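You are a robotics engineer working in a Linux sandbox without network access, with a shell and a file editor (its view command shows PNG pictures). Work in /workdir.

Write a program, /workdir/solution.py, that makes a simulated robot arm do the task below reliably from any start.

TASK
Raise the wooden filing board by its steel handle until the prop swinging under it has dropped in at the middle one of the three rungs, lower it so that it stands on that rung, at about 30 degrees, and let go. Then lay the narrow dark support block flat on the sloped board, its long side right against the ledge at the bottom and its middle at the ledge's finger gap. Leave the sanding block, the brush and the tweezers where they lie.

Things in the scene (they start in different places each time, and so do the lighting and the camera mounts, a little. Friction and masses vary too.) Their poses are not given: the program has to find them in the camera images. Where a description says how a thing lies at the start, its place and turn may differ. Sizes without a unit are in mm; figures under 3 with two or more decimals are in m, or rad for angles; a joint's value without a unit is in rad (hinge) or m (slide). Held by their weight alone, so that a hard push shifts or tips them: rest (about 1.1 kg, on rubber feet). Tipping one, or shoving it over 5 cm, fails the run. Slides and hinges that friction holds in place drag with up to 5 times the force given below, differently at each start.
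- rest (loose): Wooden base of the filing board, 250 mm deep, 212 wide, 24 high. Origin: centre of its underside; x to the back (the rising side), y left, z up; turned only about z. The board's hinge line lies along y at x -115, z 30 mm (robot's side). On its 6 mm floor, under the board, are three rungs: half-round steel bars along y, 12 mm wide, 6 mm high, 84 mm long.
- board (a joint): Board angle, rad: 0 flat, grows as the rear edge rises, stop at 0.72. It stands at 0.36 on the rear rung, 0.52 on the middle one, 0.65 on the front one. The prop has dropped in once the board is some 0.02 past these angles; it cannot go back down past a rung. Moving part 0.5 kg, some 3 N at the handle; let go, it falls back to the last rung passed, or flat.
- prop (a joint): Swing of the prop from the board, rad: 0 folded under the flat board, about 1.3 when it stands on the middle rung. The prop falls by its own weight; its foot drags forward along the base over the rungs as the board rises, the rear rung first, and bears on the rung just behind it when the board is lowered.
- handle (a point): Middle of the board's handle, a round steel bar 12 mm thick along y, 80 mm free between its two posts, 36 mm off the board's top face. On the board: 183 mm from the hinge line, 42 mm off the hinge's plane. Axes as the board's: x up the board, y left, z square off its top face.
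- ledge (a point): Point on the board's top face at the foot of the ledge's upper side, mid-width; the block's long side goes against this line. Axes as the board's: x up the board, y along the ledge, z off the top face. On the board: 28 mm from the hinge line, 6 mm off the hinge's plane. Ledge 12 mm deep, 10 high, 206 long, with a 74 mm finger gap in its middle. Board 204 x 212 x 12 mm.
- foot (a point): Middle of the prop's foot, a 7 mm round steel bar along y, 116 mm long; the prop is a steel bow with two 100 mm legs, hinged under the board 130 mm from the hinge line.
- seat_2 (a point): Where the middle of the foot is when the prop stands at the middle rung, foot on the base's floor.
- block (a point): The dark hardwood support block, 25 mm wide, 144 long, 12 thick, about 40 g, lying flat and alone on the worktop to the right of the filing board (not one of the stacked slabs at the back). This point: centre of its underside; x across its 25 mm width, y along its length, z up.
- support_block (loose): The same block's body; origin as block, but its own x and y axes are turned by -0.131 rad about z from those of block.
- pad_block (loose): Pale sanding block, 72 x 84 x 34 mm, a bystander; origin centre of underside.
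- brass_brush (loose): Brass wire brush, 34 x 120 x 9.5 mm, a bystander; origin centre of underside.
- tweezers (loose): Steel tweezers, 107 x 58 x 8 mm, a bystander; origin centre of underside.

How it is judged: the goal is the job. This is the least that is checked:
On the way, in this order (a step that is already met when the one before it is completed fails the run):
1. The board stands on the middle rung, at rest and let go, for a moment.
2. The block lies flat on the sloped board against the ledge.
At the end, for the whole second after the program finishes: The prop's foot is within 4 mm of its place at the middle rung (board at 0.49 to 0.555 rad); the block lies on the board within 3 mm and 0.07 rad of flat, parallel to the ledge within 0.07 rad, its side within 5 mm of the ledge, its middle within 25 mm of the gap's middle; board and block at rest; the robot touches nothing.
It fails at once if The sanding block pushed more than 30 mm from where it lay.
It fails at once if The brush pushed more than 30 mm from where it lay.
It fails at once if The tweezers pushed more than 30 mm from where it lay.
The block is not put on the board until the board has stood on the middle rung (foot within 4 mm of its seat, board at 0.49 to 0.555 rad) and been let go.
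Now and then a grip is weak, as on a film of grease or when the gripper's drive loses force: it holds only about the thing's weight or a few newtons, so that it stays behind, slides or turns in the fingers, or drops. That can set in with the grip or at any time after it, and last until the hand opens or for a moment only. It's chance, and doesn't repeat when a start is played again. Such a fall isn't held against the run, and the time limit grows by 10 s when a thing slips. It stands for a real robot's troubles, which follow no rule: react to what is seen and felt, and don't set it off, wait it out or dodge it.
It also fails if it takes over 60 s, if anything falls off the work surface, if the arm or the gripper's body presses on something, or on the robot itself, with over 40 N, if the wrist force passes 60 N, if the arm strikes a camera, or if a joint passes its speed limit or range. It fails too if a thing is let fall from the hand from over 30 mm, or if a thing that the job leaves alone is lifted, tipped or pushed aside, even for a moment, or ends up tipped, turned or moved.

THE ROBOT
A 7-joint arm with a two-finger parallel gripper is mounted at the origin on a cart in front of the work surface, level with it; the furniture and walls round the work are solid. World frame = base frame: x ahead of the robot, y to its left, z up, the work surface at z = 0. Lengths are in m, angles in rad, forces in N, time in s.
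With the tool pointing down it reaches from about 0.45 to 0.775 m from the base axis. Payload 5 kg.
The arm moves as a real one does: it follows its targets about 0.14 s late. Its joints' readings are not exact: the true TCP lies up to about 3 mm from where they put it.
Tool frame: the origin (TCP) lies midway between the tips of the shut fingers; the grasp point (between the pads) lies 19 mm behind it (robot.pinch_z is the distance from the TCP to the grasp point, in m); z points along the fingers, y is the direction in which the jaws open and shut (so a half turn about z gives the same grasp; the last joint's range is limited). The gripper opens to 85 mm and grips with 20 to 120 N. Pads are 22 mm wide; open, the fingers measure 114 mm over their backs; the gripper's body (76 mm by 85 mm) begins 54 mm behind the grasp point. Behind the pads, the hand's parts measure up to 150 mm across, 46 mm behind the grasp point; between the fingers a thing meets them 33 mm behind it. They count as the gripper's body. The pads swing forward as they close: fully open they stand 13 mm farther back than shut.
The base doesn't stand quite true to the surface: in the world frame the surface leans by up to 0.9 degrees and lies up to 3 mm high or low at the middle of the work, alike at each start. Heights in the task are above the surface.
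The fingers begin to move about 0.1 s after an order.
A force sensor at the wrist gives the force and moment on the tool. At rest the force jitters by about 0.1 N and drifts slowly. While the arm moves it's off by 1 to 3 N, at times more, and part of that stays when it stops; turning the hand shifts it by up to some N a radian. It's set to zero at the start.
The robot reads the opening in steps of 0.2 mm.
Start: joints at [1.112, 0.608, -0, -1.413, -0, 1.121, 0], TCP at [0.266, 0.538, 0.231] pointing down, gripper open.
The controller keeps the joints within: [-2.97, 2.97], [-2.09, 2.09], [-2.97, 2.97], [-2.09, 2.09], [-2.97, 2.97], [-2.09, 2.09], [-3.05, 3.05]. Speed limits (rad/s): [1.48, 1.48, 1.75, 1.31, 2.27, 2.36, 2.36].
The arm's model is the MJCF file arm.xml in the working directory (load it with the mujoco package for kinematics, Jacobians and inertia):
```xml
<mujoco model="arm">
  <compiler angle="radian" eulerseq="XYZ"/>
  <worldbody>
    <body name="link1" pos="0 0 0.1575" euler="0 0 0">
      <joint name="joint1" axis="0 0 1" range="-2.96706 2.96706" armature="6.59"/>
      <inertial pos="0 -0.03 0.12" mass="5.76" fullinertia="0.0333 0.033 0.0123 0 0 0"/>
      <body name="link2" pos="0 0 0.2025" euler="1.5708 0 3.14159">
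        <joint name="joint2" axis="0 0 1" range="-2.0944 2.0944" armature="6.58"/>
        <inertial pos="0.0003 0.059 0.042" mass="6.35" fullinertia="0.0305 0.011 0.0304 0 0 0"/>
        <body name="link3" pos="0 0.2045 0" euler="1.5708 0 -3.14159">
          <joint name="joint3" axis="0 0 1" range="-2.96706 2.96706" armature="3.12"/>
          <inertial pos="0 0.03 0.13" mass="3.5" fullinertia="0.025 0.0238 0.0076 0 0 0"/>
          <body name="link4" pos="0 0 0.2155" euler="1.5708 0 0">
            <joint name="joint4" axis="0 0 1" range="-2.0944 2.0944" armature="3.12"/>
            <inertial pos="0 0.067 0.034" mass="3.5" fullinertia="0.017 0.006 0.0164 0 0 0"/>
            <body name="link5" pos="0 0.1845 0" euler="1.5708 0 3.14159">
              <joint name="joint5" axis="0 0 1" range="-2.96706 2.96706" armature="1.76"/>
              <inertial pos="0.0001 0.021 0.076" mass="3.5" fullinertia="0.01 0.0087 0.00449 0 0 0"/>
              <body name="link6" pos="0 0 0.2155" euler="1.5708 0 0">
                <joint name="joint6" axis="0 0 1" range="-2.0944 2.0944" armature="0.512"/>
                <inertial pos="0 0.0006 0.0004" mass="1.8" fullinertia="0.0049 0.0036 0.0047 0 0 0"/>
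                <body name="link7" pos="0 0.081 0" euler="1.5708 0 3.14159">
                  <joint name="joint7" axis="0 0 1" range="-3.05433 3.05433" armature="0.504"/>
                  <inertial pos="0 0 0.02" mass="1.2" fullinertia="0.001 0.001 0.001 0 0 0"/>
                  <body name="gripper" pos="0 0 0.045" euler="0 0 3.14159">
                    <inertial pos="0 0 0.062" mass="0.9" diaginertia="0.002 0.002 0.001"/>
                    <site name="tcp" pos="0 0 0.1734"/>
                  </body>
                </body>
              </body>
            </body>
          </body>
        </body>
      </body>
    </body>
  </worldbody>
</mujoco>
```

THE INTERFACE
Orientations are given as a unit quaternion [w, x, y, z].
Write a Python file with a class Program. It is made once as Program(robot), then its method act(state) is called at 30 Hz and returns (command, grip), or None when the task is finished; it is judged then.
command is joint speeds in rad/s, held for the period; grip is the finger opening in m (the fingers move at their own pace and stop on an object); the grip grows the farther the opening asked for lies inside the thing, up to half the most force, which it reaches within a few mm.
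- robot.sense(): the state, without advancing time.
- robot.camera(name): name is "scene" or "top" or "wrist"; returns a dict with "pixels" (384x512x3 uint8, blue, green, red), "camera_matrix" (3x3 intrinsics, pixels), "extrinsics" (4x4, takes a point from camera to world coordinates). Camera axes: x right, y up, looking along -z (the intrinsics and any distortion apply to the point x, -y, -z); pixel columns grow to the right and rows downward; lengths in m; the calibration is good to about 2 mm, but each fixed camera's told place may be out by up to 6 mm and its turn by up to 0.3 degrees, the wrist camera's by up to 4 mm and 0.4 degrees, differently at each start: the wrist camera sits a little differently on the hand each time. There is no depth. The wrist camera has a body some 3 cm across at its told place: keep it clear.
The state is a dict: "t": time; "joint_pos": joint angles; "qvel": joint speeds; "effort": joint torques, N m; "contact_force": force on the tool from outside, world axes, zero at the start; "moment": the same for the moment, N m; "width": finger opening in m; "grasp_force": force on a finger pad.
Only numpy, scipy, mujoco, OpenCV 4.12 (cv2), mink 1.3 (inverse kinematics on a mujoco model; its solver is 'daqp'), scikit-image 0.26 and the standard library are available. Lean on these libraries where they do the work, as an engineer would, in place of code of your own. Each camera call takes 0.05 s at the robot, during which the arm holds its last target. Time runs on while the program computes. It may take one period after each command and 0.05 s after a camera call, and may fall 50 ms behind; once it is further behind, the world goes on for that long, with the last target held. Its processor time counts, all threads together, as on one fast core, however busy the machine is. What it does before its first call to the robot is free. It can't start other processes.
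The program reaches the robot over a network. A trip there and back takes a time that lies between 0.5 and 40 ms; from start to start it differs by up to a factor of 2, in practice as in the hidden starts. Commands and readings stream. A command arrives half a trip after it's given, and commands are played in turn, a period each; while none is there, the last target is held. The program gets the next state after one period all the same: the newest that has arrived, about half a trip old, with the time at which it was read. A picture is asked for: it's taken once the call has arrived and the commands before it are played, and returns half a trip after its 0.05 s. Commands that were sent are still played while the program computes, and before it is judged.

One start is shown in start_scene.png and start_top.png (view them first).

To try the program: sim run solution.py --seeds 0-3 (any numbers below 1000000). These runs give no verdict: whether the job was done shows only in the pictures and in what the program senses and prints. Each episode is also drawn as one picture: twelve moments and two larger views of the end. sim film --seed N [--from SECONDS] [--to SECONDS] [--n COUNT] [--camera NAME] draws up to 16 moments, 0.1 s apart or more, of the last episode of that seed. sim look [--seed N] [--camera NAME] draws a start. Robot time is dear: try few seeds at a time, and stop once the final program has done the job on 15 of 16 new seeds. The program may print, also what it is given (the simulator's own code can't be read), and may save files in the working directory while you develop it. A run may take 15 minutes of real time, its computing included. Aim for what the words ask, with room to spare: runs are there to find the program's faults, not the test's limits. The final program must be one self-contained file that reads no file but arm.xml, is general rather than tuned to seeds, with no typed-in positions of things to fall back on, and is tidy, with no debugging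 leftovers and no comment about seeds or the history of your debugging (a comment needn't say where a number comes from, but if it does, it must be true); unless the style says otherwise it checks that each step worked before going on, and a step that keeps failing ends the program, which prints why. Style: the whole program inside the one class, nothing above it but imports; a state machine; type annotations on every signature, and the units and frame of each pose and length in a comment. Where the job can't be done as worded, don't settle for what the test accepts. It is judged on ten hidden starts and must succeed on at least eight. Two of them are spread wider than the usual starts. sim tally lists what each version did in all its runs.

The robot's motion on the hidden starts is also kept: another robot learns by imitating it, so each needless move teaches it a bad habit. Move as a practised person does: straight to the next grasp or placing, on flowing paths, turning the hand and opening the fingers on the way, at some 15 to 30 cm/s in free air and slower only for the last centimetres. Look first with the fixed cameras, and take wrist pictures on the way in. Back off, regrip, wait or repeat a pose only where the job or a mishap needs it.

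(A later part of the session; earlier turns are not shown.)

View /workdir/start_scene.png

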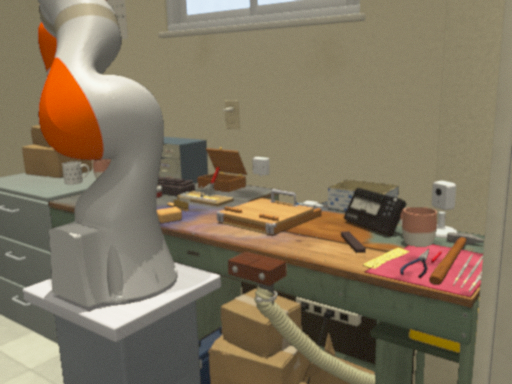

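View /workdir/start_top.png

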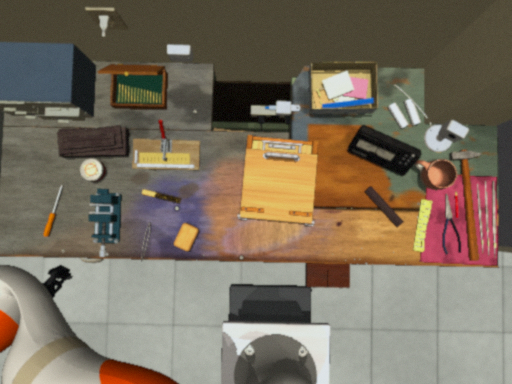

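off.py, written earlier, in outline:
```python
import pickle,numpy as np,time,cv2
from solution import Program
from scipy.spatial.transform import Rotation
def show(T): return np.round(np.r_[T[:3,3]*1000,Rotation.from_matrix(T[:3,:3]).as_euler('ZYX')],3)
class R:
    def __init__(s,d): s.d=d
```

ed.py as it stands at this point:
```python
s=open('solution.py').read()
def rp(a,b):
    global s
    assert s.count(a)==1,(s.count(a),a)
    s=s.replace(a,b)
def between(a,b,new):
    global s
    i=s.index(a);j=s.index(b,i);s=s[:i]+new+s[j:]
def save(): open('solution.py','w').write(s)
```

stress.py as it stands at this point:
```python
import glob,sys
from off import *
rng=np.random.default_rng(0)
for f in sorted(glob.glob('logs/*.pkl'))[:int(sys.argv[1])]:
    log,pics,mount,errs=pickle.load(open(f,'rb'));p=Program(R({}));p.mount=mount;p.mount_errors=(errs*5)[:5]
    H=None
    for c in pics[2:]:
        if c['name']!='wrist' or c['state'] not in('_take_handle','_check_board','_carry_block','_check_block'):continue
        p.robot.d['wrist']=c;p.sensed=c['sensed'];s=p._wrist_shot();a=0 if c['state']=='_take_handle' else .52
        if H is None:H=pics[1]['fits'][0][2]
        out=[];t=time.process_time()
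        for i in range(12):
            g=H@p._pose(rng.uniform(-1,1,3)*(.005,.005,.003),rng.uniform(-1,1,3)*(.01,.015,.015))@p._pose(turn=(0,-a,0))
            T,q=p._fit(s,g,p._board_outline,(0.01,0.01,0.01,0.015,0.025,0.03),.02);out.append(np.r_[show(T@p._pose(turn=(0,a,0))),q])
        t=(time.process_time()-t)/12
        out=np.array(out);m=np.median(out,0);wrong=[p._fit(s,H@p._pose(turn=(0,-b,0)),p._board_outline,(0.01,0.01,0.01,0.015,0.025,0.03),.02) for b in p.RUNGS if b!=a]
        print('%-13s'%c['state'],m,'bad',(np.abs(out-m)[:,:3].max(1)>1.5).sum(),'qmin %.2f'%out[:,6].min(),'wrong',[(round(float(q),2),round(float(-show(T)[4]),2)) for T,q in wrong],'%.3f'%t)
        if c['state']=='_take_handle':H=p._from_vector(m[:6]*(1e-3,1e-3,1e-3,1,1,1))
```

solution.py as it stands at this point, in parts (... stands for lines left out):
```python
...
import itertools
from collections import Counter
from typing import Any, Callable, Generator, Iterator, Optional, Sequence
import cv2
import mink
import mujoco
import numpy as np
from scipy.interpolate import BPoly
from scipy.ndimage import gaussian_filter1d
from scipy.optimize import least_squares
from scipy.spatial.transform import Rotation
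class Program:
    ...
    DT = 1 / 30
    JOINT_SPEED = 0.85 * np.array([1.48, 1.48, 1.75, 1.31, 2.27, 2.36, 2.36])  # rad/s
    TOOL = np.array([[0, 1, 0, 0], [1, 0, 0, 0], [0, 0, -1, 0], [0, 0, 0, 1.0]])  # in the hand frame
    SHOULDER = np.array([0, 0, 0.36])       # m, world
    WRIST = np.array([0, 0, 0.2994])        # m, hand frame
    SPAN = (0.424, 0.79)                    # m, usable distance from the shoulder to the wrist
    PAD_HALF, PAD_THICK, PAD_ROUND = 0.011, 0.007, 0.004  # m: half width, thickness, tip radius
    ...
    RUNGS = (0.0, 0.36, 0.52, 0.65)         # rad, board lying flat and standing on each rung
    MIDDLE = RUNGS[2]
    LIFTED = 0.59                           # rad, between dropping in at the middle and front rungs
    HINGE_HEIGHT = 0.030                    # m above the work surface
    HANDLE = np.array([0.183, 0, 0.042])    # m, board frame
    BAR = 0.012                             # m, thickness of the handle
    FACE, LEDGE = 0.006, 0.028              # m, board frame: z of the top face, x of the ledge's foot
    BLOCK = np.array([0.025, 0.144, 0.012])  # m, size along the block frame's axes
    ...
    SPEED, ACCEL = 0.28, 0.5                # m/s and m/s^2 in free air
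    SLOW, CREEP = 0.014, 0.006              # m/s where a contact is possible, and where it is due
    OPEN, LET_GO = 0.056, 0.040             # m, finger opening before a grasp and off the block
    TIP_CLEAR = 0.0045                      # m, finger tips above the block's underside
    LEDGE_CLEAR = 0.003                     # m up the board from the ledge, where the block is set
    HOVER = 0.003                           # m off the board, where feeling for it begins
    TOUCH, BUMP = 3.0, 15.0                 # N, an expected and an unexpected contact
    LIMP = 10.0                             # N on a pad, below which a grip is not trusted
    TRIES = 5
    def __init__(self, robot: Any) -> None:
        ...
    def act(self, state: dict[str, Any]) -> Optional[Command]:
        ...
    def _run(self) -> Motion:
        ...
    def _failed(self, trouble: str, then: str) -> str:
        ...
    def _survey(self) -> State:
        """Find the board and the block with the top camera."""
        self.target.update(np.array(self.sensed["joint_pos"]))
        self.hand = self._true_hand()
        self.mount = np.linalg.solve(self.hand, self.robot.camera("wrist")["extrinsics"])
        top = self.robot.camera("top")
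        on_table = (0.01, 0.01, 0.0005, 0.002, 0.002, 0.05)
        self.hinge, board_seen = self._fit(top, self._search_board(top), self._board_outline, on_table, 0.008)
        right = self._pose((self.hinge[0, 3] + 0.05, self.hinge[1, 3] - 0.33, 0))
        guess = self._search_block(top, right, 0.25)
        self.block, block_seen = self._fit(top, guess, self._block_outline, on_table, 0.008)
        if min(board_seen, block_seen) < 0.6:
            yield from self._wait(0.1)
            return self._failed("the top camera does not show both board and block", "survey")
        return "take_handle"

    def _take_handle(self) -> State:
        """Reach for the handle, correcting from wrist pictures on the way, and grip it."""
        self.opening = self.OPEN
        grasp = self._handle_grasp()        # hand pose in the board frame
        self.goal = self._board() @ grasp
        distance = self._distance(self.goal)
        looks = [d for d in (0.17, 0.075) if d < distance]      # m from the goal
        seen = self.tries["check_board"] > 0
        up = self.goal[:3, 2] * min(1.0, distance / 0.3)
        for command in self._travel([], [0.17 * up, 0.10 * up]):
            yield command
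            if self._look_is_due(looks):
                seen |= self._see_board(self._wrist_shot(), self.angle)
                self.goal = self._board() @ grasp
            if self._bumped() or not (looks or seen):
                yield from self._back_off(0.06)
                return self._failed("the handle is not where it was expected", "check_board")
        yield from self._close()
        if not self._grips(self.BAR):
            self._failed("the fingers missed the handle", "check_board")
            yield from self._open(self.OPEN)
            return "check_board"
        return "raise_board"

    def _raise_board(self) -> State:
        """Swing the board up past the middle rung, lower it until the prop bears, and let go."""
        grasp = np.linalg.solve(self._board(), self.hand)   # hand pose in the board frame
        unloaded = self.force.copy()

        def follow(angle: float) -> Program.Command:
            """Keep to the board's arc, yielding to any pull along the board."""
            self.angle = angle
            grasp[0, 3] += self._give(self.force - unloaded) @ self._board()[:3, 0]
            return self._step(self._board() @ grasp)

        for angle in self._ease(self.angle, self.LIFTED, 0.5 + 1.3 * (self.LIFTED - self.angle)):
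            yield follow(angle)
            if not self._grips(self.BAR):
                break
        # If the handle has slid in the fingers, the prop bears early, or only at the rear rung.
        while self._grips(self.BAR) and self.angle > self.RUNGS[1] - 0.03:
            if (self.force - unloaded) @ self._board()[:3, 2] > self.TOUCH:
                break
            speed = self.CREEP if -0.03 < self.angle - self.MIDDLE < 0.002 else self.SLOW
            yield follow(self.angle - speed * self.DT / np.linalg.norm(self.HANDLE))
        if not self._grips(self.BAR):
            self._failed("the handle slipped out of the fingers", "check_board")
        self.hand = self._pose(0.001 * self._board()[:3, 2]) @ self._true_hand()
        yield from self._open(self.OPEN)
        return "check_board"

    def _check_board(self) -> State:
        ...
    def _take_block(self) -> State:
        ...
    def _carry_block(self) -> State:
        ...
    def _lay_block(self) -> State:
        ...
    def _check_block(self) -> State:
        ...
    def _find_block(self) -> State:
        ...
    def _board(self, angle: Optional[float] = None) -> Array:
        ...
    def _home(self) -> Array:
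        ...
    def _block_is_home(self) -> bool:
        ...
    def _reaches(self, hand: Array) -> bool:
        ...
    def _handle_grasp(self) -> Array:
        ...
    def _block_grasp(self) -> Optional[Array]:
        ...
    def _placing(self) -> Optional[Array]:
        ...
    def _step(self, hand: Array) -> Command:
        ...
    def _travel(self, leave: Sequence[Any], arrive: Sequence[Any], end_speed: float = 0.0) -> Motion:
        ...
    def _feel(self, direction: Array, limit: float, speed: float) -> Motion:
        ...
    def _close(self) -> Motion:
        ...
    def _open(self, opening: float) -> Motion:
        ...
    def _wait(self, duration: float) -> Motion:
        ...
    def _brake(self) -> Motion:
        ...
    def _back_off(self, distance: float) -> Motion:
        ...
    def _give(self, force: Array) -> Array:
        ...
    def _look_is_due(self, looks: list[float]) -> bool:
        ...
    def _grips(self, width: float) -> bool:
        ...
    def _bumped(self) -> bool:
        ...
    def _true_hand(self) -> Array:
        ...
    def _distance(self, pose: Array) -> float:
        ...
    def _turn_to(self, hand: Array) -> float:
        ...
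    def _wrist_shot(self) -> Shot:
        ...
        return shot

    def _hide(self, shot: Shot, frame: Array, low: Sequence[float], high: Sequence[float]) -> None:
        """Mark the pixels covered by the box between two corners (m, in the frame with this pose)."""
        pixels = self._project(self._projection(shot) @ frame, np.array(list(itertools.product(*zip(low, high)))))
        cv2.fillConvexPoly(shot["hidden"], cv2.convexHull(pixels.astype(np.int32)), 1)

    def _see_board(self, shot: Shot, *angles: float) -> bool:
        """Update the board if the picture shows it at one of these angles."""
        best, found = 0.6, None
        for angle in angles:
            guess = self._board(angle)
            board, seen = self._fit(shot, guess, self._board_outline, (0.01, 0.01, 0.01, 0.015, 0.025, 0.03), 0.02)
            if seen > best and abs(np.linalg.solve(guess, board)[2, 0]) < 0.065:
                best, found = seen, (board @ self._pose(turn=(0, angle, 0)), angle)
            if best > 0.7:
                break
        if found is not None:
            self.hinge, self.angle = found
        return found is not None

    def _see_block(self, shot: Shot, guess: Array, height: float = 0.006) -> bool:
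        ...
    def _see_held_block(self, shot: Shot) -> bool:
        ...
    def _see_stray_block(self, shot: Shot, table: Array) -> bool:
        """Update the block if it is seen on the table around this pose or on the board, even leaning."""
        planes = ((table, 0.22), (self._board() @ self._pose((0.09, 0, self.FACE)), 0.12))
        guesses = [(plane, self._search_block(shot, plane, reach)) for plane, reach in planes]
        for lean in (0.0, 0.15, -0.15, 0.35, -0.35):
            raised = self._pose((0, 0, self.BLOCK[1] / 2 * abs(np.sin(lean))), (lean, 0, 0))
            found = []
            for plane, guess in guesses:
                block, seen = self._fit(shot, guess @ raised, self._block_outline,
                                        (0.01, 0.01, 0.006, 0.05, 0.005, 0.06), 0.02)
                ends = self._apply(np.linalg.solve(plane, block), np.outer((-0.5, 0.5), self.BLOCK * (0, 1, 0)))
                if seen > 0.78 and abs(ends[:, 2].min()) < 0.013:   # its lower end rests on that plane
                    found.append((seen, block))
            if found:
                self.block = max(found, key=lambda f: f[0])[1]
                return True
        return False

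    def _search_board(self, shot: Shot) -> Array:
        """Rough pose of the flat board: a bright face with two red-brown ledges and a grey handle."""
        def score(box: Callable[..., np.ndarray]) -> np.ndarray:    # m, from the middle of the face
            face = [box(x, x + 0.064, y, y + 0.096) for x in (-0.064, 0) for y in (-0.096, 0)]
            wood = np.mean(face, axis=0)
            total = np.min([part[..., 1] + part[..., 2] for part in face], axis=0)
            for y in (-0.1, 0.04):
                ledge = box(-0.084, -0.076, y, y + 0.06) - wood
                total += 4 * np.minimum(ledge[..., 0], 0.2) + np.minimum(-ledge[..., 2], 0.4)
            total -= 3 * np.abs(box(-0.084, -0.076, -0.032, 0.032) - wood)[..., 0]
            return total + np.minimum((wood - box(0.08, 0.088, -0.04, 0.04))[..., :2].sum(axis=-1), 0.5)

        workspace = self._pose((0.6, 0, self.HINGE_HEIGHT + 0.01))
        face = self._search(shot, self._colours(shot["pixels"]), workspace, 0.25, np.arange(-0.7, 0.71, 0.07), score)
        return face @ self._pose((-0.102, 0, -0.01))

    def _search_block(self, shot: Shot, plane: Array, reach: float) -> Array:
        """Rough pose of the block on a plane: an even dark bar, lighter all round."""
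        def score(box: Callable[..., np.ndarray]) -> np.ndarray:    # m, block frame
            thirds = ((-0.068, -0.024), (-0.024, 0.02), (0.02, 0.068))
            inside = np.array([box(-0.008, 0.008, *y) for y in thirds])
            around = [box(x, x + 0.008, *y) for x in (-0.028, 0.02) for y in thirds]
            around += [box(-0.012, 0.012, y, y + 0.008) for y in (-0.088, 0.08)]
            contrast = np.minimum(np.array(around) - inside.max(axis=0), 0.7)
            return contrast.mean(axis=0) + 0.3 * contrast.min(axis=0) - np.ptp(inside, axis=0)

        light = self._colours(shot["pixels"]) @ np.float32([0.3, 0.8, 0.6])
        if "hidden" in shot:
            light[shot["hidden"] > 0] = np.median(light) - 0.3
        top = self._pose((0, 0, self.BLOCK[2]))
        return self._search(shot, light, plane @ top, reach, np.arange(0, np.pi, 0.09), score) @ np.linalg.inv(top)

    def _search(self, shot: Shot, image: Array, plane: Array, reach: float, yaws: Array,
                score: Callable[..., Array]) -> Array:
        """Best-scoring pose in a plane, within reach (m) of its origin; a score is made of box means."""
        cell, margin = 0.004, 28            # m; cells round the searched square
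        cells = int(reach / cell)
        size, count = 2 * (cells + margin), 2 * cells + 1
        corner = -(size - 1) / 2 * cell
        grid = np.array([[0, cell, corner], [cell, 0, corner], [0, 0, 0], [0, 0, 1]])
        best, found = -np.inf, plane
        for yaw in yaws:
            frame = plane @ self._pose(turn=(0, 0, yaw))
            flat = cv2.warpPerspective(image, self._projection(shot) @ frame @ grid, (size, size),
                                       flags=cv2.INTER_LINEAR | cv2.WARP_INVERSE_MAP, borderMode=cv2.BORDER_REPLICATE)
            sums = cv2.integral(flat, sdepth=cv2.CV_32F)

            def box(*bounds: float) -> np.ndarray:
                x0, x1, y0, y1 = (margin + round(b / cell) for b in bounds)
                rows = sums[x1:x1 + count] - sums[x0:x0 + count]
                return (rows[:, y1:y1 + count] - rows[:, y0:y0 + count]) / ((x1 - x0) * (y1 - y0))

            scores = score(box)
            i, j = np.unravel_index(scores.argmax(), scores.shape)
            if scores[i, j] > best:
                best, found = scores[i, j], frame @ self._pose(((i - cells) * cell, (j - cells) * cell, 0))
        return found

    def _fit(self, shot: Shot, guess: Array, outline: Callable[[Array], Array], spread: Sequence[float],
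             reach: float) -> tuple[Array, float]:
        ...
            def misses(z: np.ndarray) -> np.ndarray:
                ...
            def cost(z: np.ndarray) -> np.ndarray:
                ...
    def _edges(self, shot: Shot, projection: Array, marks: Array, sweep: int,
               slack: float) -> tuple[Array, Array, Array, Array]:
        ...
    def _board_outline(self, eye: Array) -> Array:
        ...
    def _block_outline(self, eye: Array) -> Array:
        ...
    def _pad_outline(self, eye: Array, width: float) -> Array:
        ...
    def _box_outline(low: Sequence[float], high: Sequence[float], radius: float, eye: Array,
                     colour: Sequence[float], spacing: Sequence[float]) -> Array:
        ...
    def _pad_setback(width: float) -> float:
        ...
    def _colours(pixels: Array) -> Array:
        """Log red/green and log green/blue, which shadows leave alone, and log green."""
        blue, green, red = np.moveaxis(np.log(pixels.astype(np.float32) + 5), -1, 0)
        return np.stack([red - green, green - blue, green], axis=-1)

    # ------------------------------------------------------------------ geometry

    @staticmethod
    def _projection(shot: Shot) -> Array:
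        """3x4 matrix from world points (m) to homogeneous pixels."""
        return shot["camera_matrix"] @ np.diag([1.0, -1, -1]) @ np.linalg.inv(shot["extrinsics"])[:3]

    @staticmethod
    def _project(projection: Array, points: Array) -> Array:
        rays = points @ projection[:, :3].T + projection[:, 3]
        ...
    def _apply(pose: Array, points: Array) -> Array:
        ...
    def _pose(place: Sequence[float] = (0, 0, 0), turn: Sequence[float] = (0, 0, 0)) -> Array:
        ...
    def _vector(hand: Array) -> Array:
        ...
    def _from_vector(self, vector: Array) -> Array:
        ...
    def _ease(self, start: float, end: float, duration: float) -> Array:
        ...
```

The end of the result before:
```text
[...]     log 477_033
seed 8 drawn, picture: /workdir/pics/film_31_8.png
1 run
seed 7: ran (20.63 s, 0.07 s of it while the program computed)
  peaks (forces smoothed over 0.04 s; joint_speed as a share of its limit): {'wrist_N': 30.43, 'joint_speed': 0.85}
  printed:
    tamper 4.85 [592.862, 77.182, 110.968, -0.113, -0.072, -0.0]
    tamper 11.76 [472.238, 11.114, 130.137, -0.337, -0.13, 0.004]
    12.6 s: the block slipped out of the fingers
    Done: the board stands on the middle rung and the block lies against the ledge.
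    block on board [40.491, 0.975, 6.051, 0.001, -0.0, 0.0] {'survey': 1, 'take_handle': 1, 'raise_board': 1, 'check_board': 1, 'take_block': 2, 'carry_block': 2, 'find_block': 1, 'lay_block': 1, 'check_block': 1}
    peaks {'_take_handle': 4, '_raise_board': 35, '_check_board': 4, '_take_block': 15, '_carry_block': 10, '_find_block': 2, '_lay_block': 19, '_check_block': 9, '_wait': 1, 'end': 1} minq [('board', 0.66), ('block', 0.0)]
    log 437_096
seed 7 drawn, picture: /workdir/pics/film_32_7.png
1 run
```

```bash
cd /workdir; python3 rep.py 477_033 | tail -22; python3 rep.py 437_096 | tail -22
```

View /workdir/pics/f.png

View /workdir/pics/film_32_7.png

```text
12.15 _find_block   _block_outline  0.44 [584.366 -72.091  86.226   1.674   0.003  -0.645] d [ -1.826   3.126 -13.764   0.044   0.      0.011]
12.15 _find_block   _block_outline  0.48 [593.56  -70.497  24.898   1.543  -0.004   0.306] d [-0.167  7.336 -2.455  0.014  0.    -0.044]
12.15 _find_block   _block_outline  0.46 [556.838 -74.88   69.676   1.658  -0.023   0.048] d [ -3.107  21.247 -38.707   0.018  -0.001   0.203]
12.15 _find_block   _block_outline  0.50 [584.228 -71.51    8.618   1.578   0.018  -0.365] d [-1.559 21.495 -9.262  0.051  0.    -0.016]
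12.15 _find_block   _block_outline  0.55 [616.282 -68.11  133.844   1.672   0.015  -0.911] d [  1.1   -46.391 -18.997   0.051   0.002  -0.055]
13.32 _find_block   _block_outline  0.43 [ 630.749 -312.052    5.131    2.734    0.      -0.004] d [ 6.411 -8.383  5.131 -0.056  0.    -0.004]
13.32 _find_block   _block_outline  0.48 [599.859 -70.629  89.757   1.673  -0.004  -0.529] d [ -1.078 -16.659  -7.768   0.129   0.002  -0.023]
13.32 _find_block   _block_outline  0.34 [ 625.84  -327.217   15.63     2.777    0.002    0.139] d [ 5.797  8.188  3.688 -0.013  0.    -0.011]
13.32 _find_block   _block_outline  0.45 [569.895 -73.481  81.616   1.677  -0.026  -0.333] d [ -4.764  11.586 -12.942   0.124  -0.001   0.024]
13.32 _find_block   _block_outline  0.55 [ 622.294 -315.739   16.281    2.86     0.014   -0.233] d [13.079 -2.812  5.159  0.071  0.004 -0.083]
13.32 _find_block   _block_outline  0.48 [557.645 -68.084  76.536   1.614  -0.026  -0.657] d [ 0.158 27.965 -5.791  0.067  0.001 -0.003]
13.32 _find_block   _block_outline  0.27 [ 620.559 -322.369   27.867    2.697    0.032    0.311] d [12.425  5.611  1.336 -0.099 -0.002 -0.038]
13.32 _find_block   _block_outline  0.43 [561.137 -66.878 100.667   1.572  -0.066  -0.111] d [ 3.031  9.922 -8.385  0.011  0.     0.041]
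13.32 _find_block   _block_outline  0.53 [ 617.688 -313.022   25.356    2.93     0.053   -0.365] d [18.339 -3.023 -0.393  0.149  0.002 -0.018]
13.32 _find_block   _block_outline  0.45 [549.226 -67.244  94.67    1.617  -0.006  -0.833] d [ 2.144 25.311  5.018  0.083 -0.001  0.021]
16.17 _find_block   _block_outline  0.96 [ 506.568 -152.928   -0.475    0.465   -0.       0.008] d [ 4.105 -4.278 -0.475  0.015 -0.     0.008]
16.17 _find_block   _block_outline  0.53 [589.189 -71.907  90.939   1.699   0.009  -0.496] d [-4.392  1.258 -1.526 -0.022  0.001  0.01 ]
18.54 _take_block   _block_outline  0.98 [ 505.535 -150.357   -2.307    0.474   -0.       0.012] d [ 0.231  2.746 -1.855  0.009  0.     0.004]
18.96 _take_block   _block_outline  0.98 [ 505.777 -149.545   -1.795    0.474    0.001    0.019] d [0.587 0.619 0.505 0.    0.001 0.006]
21.23 _carry_block  _block_outline  1.00 [508.237  19.382 114.186   0.142  -0.255  -0.002] d [ 0.074 -0.241  0.227 -0.     0.    -0.006]
24.64 _check_block  _board_outline  0.77 [476.387  35.348  29.433   0.112   0.011   0.024] d [ 0.259 -0.937 -0.892 -0.004 -0.003  0.02 ]
24.64 _check_block  _block_outline  1.00 [508.172  39.186  54.246   0.096  -0.508   0.021] d [-0.461  0.872  0.064 -0.002  0.    -0.007]
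mount [[-2.2, -0.2, 2.1], [-2.2, 0.0, 2.2], [-2.2, -0.2, 2.2], [-2.2, -0.3, 1.9], [-2.1, -0.4, 1.5]]
 0.00               _board_outline  0.92 [437.159  96.036  30.023  -0.108  -0.      0.   ] d [-0.649  0.373  0.023  0.032 -0.     0.   ]
 0.00               _block_outline  0.98 [ 510.072 -318.626   -0.039    1.907    0.      -0.   ] d [-3.575 -3.188 -0.039  0.017  0.    -0.   ]
 2.35 _take_handle  _board_outline  0.86 [432.522  95.316  32.744  -0.104   0.01   -0.006] d [-4.532 -1.214  2.721  0.004  0.01  -0.006]
 2.90 _take_handle  _board_outline  0.87 [432.498  95.686  32.228  -0.112   0.025   0.001] d [-0.057  0.369 -0.514 -0.008  0.015  0.007]
 7.05 _check_board  _board_outline  0.74 [432.131  96.385  30.975  -0.113   0.017   0.002] d [-0.986  0.652 -0.893 -0.001 -0.008  0.001]
 8.46 _take_block   _block_outline  1.00 [ 504.034 -317.851   -1.391    1.904   -0.      -0.003] d [ 2.725  5.444 -1.352 -0.003 -0.    -0.003]
 8.91 _take_block   _block_outline  1.00 [ 504.933 -318.187   -1.772    1.902   -0.001   -0.007] d [-0.612 -0.739 -0.384 -0.002 -0.001 -0.005]
11.93 _carry_block  _block_outline  0.96 [468.284  54.644 109.12    2.922   0.148   0.004] d [ 1.52  -0.671 -7.501 -0.001  0.001  0.007]
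12.03 _carry_block  _block_outline  0.00 [466.434  71.245 101.719   2.967   0.155   0.004] d [-0. -0.  0.  0.  0. -0.]
12.03 _carry_block  _block_outline  0.00 [466.866  74.193 102.263   2.967   0.154  -0.246] d [ 0.  0. -0. -0.  0. -0.]
12.03 _carry_block  _block_outline  0.00 [465.88   68.274 101.919   2.967   0.155   0.254] d [ 0. -0.  0.  0.  0. -0.]
12.03 _carry_block  _block_outline  0.00 [467.151  76.934 103.519   2.967   0.154  -0.496] d [-0. -0.  0.  0.  0.  0.]
12.03 _carry_block  _block_outline  0.08 [466.16   68.197 108.579   2.94    0.163   0.205] d [-1.311  0.204  6.273 -0.027 -0.006 -0.294]
13.48 _find_block   _block_outline  0.43 [454.393  44.951   9.388  -0.113  -0.     -0.007] d [-0.376 12.391  9.388 -0.113 -0.    -0.007]
13.48 _find_block   _block_outline  1.00 [461.494  68.766  55.439   3.029   0.503   0.001] d [ 3.768 -7.931 -0.063  0.083 -0.     0.003]
14.60 _take_block   _block_outline  1.00 [463.447  68.307  57.725   3.025   0.503  -0.005] d [-2.847  0.238  1.044 -0.003  0.    -0.004]
15.65 _carry_block  _block_outline  1.00 [463.771  68.112  57.212   3.021   0.503   0.004] d [ 0.03   0.16  -0.673 -0.004  0.     0.01 ]
19.02 _check_block  _board_outline  0.66 [433.993  93.518  31.954  -0.115   0.004   0.007] d [ 2.379 -2.637 -0.183 -0.005 -0.014  0.002]
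19.02 _check_block  _block_outline  1.00 [466.096  90.607  57.213  -0.118  -0.517   0.007] d [-0.009  0.975  0.051  0.001 -0.     0.   ]
```

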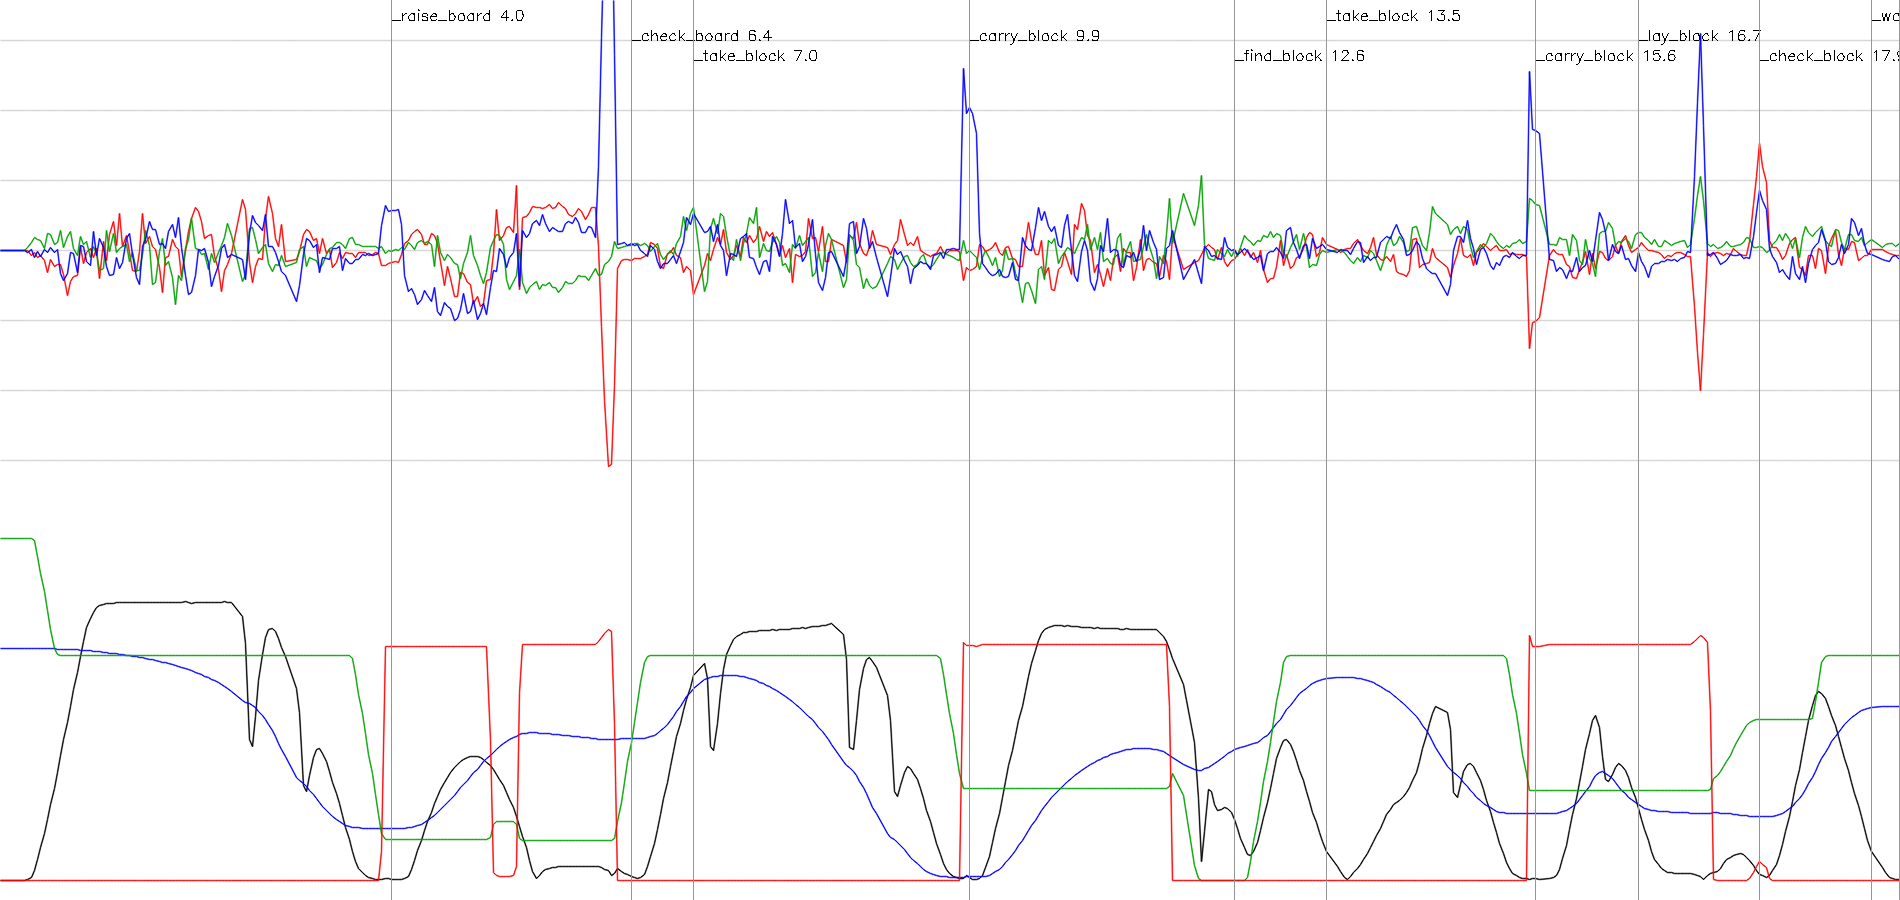

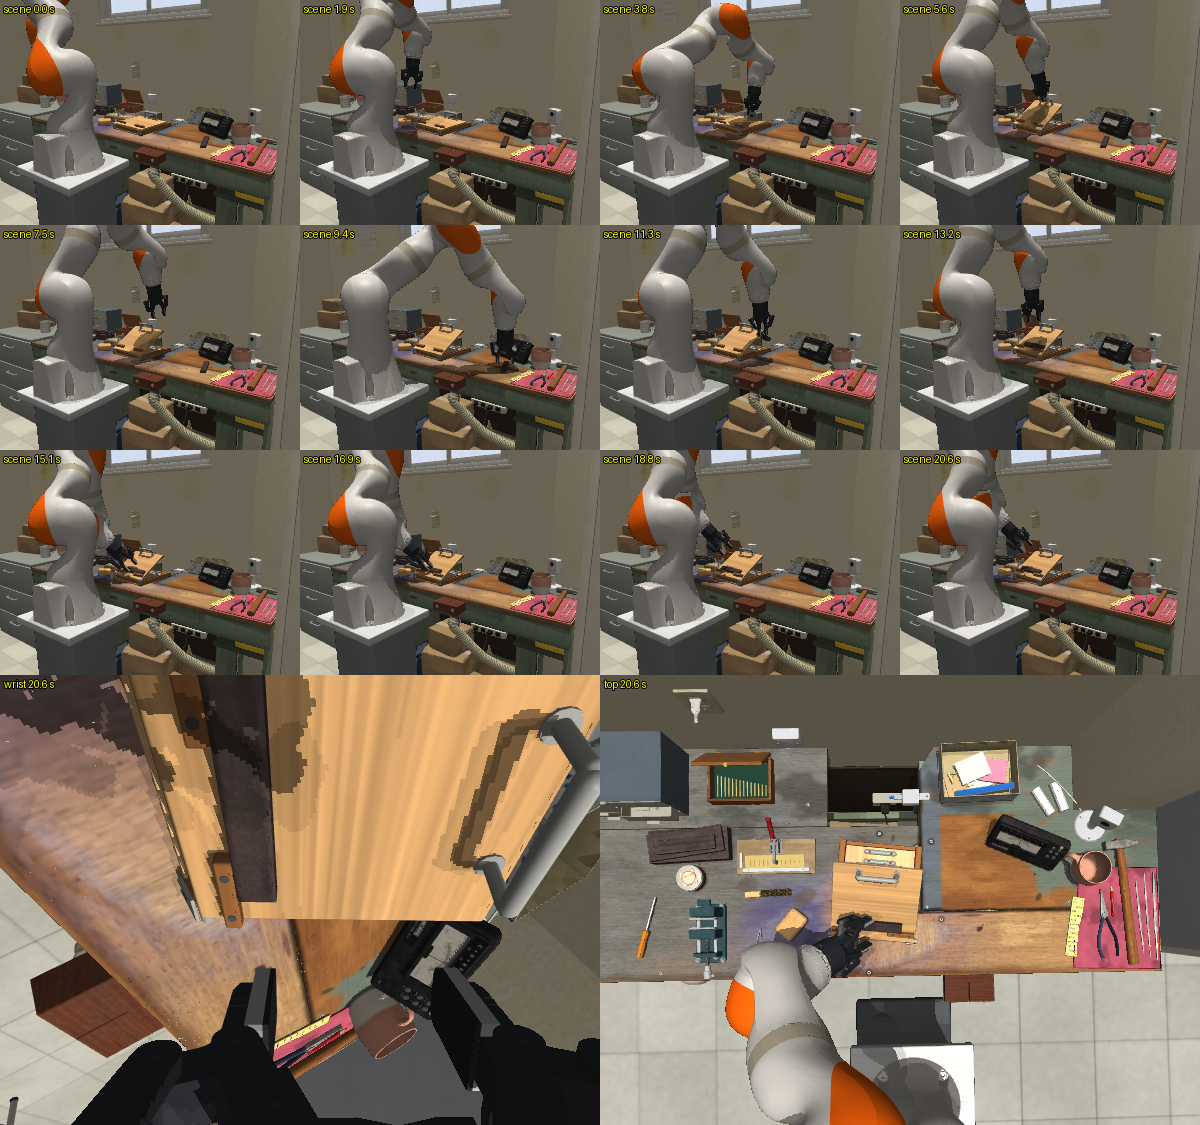

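```bash
cd /workdir; cat > c2.py <<'E'
from off import *
log,pics,mount,errs=pickle.load(open('logs/477_033.pkl','rb'));p=Program(R({}));p.mount=mount;p.mount_errors=errs;rows=[]
for c in pics:
    if c['state']=='_find_block' and c['name']=='wrist':
        l=p._colours(c['pixels'])@np.float32([.3,.8,.6]);rows.append(np.hstack([c['pixels'],cv2.cvtColor(np.clip((l-1.5)*100,0,255).astype('u1'),cv2.COLOR_GRAY2BGR)]))
cv2.imwrite('pics/z.png',np.vstack(rows))
E
python3 c2.py
```

View /workdir/pics/z.png

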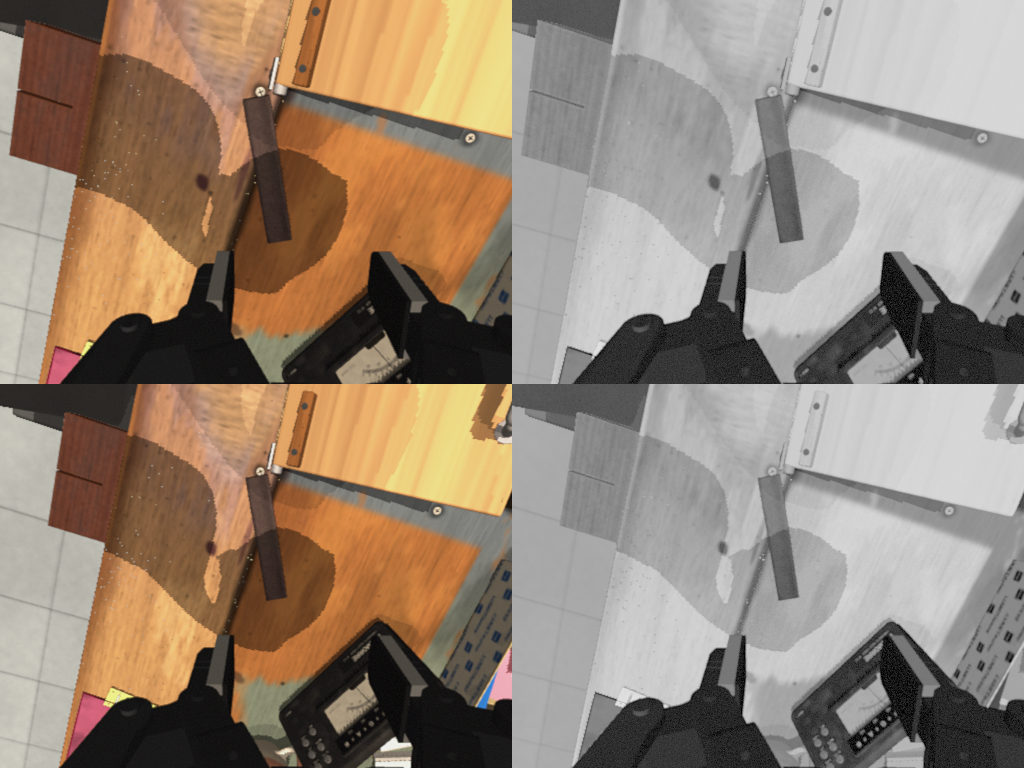

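```bash
cd /workdir; python3 - <<'E'
from ed import *
between("    def _search_block(","    def _search(",'''    def _search_block(self, shot: Shot, plane: Array, reach: float) -> list[Array]:
        """Likely rough poses of the block on a plane: a bar darker and duller than all round it."""
        def score(box: Callable[..., np.ndarray]) -> np.ndarray:    # m, block frame
            thirds = ((-0.068, -0.024), (-0.024, 0.02), (0.02, 0.068))
            inside = [box(-0.008, 0.008, *y) for y in thirds]
            steps = [box(x, x + 0.008, *y) - part for x in (-0.028, 0.02) for y, part in zip(thirds, inside)]
            steps += [box(-0.012, 0.012, -0.088, -0.08) - inside[0], box(-0.012, 0.012, 0.08, 0.088) - inside[2]]
            steps = np.minimum(steps, 0.5)
            return steps.mean(axis=0) + 0.5 * steps.min(axis=0) - 0.3 * np.ptp(inside, axis=0)

        light = self._colours(shot["pixels"]) @ np.float32([0.2, 1.0, 0.35])
        if "hidden" in shot:
            light[shot["hidden"] > 0] = np.median(light) - 0.3
        top = self._pose((0, 0, self.BLOCK[2]))
        tops = self._search(shot, light, plane @ top, reach, np.arange(0, np.pi, 0.09), score)
        return [pose @ np.linalg.inv(top) for pose in tops]

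''')
rp('''                score: Callable[..., Array]) -> Array:
        """Best-scoring pose in a plane, within reach (m) of its origin; a score is made of box means."""''','''                score: Callable[..., Array]) -> list[Array]:
        """The best few poses in a plane, within reach (m) of its origin; a score is made of box means."""''')
rp("        best, found = -np.inf, plane\n","        peaks = []\n")
between("            if scores[i, j] > best:","    def _fit(",'''            peaks.append((scores[i, j], frame @ self._pose(((i - cells) * cell, (j - cells) * cell, 0))))
        found: list[np.ndarray] = []
        for _, pose in sorted(peaks, key=lambda peak: -peak[0]):
            if all(np.linalg.norm((pose - other)[:3, 3]) > 0.03 for other in found):
                found.append(pose)
        return found[:3]

''')
rp("""        face = self._search(shot, self._colours(shot["pixels"]), workspace, 0.25, np.arange(-0.7, 0.71, 0.07), score)
        return face @ self._pose((-0.102, 0, -0.01))""","""        faces = self._search(shot, self._colours(shot["pixels"]), workspace, 0.25, np.arange(-0.7, 0.71, 0.07), score)
        return [face @ self._pose((-0.102, 0, -0.01)) for face in faces]""")
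rp('''shot: Shot) -> Array:
        """Rough pose of the flat board:''','''shot: Shot) -> list[Array]:
        """Likely rough poses of the flat board:''')
between("        on_table = (0.01","        if min(board_seen",'''        self.hinge, board_seen = self._pick(top, self._search_board(top), self._board_outline)
        right = self._pose((self.hinge[0, 3] + 0.05, self.hinge[1, 3] - 0.33, 0))
        self.block, block_seen = self._pick(top, self._search_block(top, right, 0.25), self._block_outline)
''')
rp("    def _see_board(",'''    def _pick(self, shot: Shot, guesses: list[Array], outline: Callable[[Array], Array]) -> tuple[Array, float]:
        """Pose and match of a thing that lies flat: the first guess that fits well, or else the best."""
        fits = []
        for guess in guesses:
            fits.append(self._fit(shot, guess, outline, (0.01, 0.01, 0.0005, 0.002, 0.002, 0.05), 0.008))
            if fits[-1][1] > 0.85:
                break
        return max(fits, key=lambda fit: fit[1])

    def _see_board(''')
between("        guesses = [(plane, self._search_block","    def _search_board",'''        ranks = itertools.zip_longest(*(self._search_block(shot, plane, reach) for plane, reach in planes))
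        guesses = [(plane, guess) for rank in ranks for (plane, _), guess in zip(planes, rank) if guess is not None]
        for lean in (0.0, 0.15, -0.15, 0.35, -0.35):
            raised = self._pose((0, 0, self.BLOCK[1] / 2 * abs(np.sin(lean))), (lean, 0, 0))
            for plane, guess in guesses[:2] if lean else guesses:
                block, seen = self._fit(shot, guess @ raised, self._block_outline,
                                        (0.01, 0.01, 0.006, 0.05, 0.005, 0.06), 0.02)
                ends = self._apply(np.linalg.solve(plane, block), np.outer((-0.5, 0.5), self.BLOCK * (0, 1, 0)))
                if seen > 0.8 and abs(ends[:, 2].min()) < 0.013:    # its lower end rests on that plane
                    self.block = block
                    return True
        return False

''')
between("        # If the handle has slid","        if not self._grips(self.BAR):\n            self._failed(\"the handle slipped",'''        # If the handle has slid in the fingers, the prop bears early, or only at the rear rung.
        hanging = self.force.copy()         # N, world; follows the sensor's slow errors
        while self._grips(self.BAR) and self.angle > self.RUNGS[1] - 0.03:
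            hanging += 0.15 * (self.force - hanging)
            if self.angle < self.LIFTED - 0.015 and (self.force - hanging) @ self._board()[:3, 2] > self.TOUCH:
                break
            speed = self.CREEP if -0.03 < self.angle - self.MIDDLE < 0.002 else self.SLOW
            yield follow(self.angle - speed * self.DT / np.linalg.norm(self.HANDLE))
''')
save()
E
cat > stray.py <<'E'
import glob
from off import *
n=bad=0
for f in sorted(glob.glob('logs/*.pkl')):
    log,pics,mount,errs=pickle.load(open(f,'rb'));p=Program(R({}));p.mount=mount;p.mount_errors=(errs*5)[:5];p.angle=.52
    B=[g for c in pics if c['state']=='_check_board' for g in c['fits'] if 'board' in g[0]];p.hinge=max(B,key=lambda g:g[3])[2]@p._pose(turn=(0,.52,0))
    for c in pics[2:]:
        if c['state'] not in('_take_block','_check_block','_find_block') or c['name']!='wrist':continue
        fs=[g for g in c['fits'] if 'block' in g[0]]
        if not fs:continue
        T,q=max(fs,key=lambda g:g[3])[2:4]
        p.robot.d['wrist']=c;p.sensed=c['sensed'];s=p._wrist_shot();t=time.process_time()
        ok=p._see_stray_block(s,p._pose((*s['hand'][:2,3],0)));e=np.linalg.norm((p.block-T)[:3,3])*1e3;n+=1
        if not ok or e>6 or time.process_time()-t>.15 or abs(p.block[:3,2]@T[:3,2])<.995:print(f,c['state'],round(q,2),ok,show(p.block),round(e,1),round(time.process_time()-t,2))
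print(n)
E
python3 stray.py; python3 off.py | head -16
```

```text
logs/419_034.pkl _find_block 0.48 False [ 401.14  -272.642   -1.436    0.291   -0.       0.017] 257.1 0.28
logs/431_099.pkl _take_block 1.0 True [ 442.206 -113.078   -0.598    0.283    0.       0.01 ] 4.6 0.18
logs/431_099.pkl _check_block 1.0 True [456.839  93.661  54.828  -0.192  -0.535  -0.011] 5.0 0.18
logs/432_066.pkl _take_block 1.0 True [ 479.867 -267.034    0.879    1.742    0.      -0.026] 6.6 0.14
logs/448_116.pkl _check_block 1.0 True [474.171 110.132  54.667  -0.172  -0.502  -0.009] 1.3 0.16
logs/454_028.pkl _take_block 1.0 False [0. 0. 0. 0. 0. 0.] 451.8 0.29
logs/457_021.pkl _check_block 1.0 True [488.636  20.672  53.663  -0.107  -0.501   0.026] 0.1 0.15
logs/477_033.pkl _take_block 1.0 True [ 505.066 -292.964   -2.175    0.571   -0.      -0.017] 0.5 0.16
logs/477_033.pkl _find_block 0.63 True [ 505.537 -149.618   -0.44     0.474   -0.       0.02 ] 182.8 0.12
logs/477_033.pkl _find_block 0.55 True [ 505.581 -149.756   -0.643    0.473    0.001    0.019] 203.6 0.12
logs/477_033.pkl _take_block 0.98 True [ 505.294 -149.959   -0.701    0.474   -0.       0.03 ] 1.7 0.21
logs/477_033.pkl _take_block 0.98 True [ 505.64  -149.469   -0.785    0.475   -0.       0.035] 1.0 0.16
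logs/477_033.pkl _check_block 1.0 True [508.23   39.156  53.97    0.1    -0.506   0.002] 0.3 0.16
37
0 [431.803  99.979  -0.197] [ 448.237 -113.683    0.273] 0.16 [0.91, 0.96] [0. 0.] [-0.197 -0.18 ]
1 [433.012  66.435   0.179] [ 478.834 -260.813    1.74 ] 0.12 [0.91, 1.0] [0. 0.] [-2.963  0.14 ]
2 [448.508 117.016  -0.165] [ 451.695 -203.282    0.372] 0.17 [0.92, 0.98] [0. 0.] [-0.165 -0.24 ]
3 [454.91  -28.552   0.037] [ 402.183 -219.002    0.016] 0.17 [0.93, 1.0] [0. 0.] [ 0.037 -0.2  ]
4 [431.578  62.475  -0.169] [ 449.216 -170.41     2.112] 0.16 [0.91, 0.98] [0. 0.] [-0.169 -0.14 ]
5 [457.856  21.646  -0.084] [ 403.994 -296.163    0.868] 0.17 [0.91, 1.0] [0. 0.] [3.057 0.22 ]
6 [419.637  34.768  -0.046] [ 403.611 -277.563    0.292] 0.16 [0.95, 1.0] [0. 0.] [-0.046 -0.08 ]
7 [437.198  95.946  -0.107] [ 510.17  -318.566    1.905] 0.18 [0.91, 0.98] [0. 0.] [-0.107 -0.18 ]
8 [477.534  33.064   0.114] [ 505.098 -295.433    0.558] 0.16 [0.92, 1.0] [0. 0.] [ 0.114 -0.28 ]
9 [483.34   28.883   0.105] [ 466.098 -159.876    1.709] 0.18 [0.89, 0.99] [0. 0.] [ 0.105 -0.3  ]
10 [444.238  68.722  -0.141] [ 527.105 -236.446    2.61 ] 0.17 [0.91, 1.0] [0. 0.] [-0.141 -0.18 ]
11 [431.209 120.145  -0.19 ] [ 428.531 -225.271    2.029] 0.22 [0.91, 1.0] [0. 0.] [-0.19 -0.18]
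12 [437.616 118.306  -0.136] [ 467.745 -202.867    2.42 ] 0.18 [0.9, 0.98] [0. 0.] [-0.136 -0.2  ]
13 [460.75   83.725  -0.095] [ 463.957 -215.005    3.096] 0.17 [0.95, 0.99] [0. 0.] [-0.095 -0.26 ]
14 [426.175  73.177   0.146] [ 517.498 -147.192    2.071] 0.18 [0.94, 0.95] [0. 0.] [ 0.146 -0.12 ]
15 [431.51  122.663  -0.184] [ 485.68  -186.425    1.014] 0.18 [0.91, 1.0] [0. 0.] [2.957 0.2  ]
```

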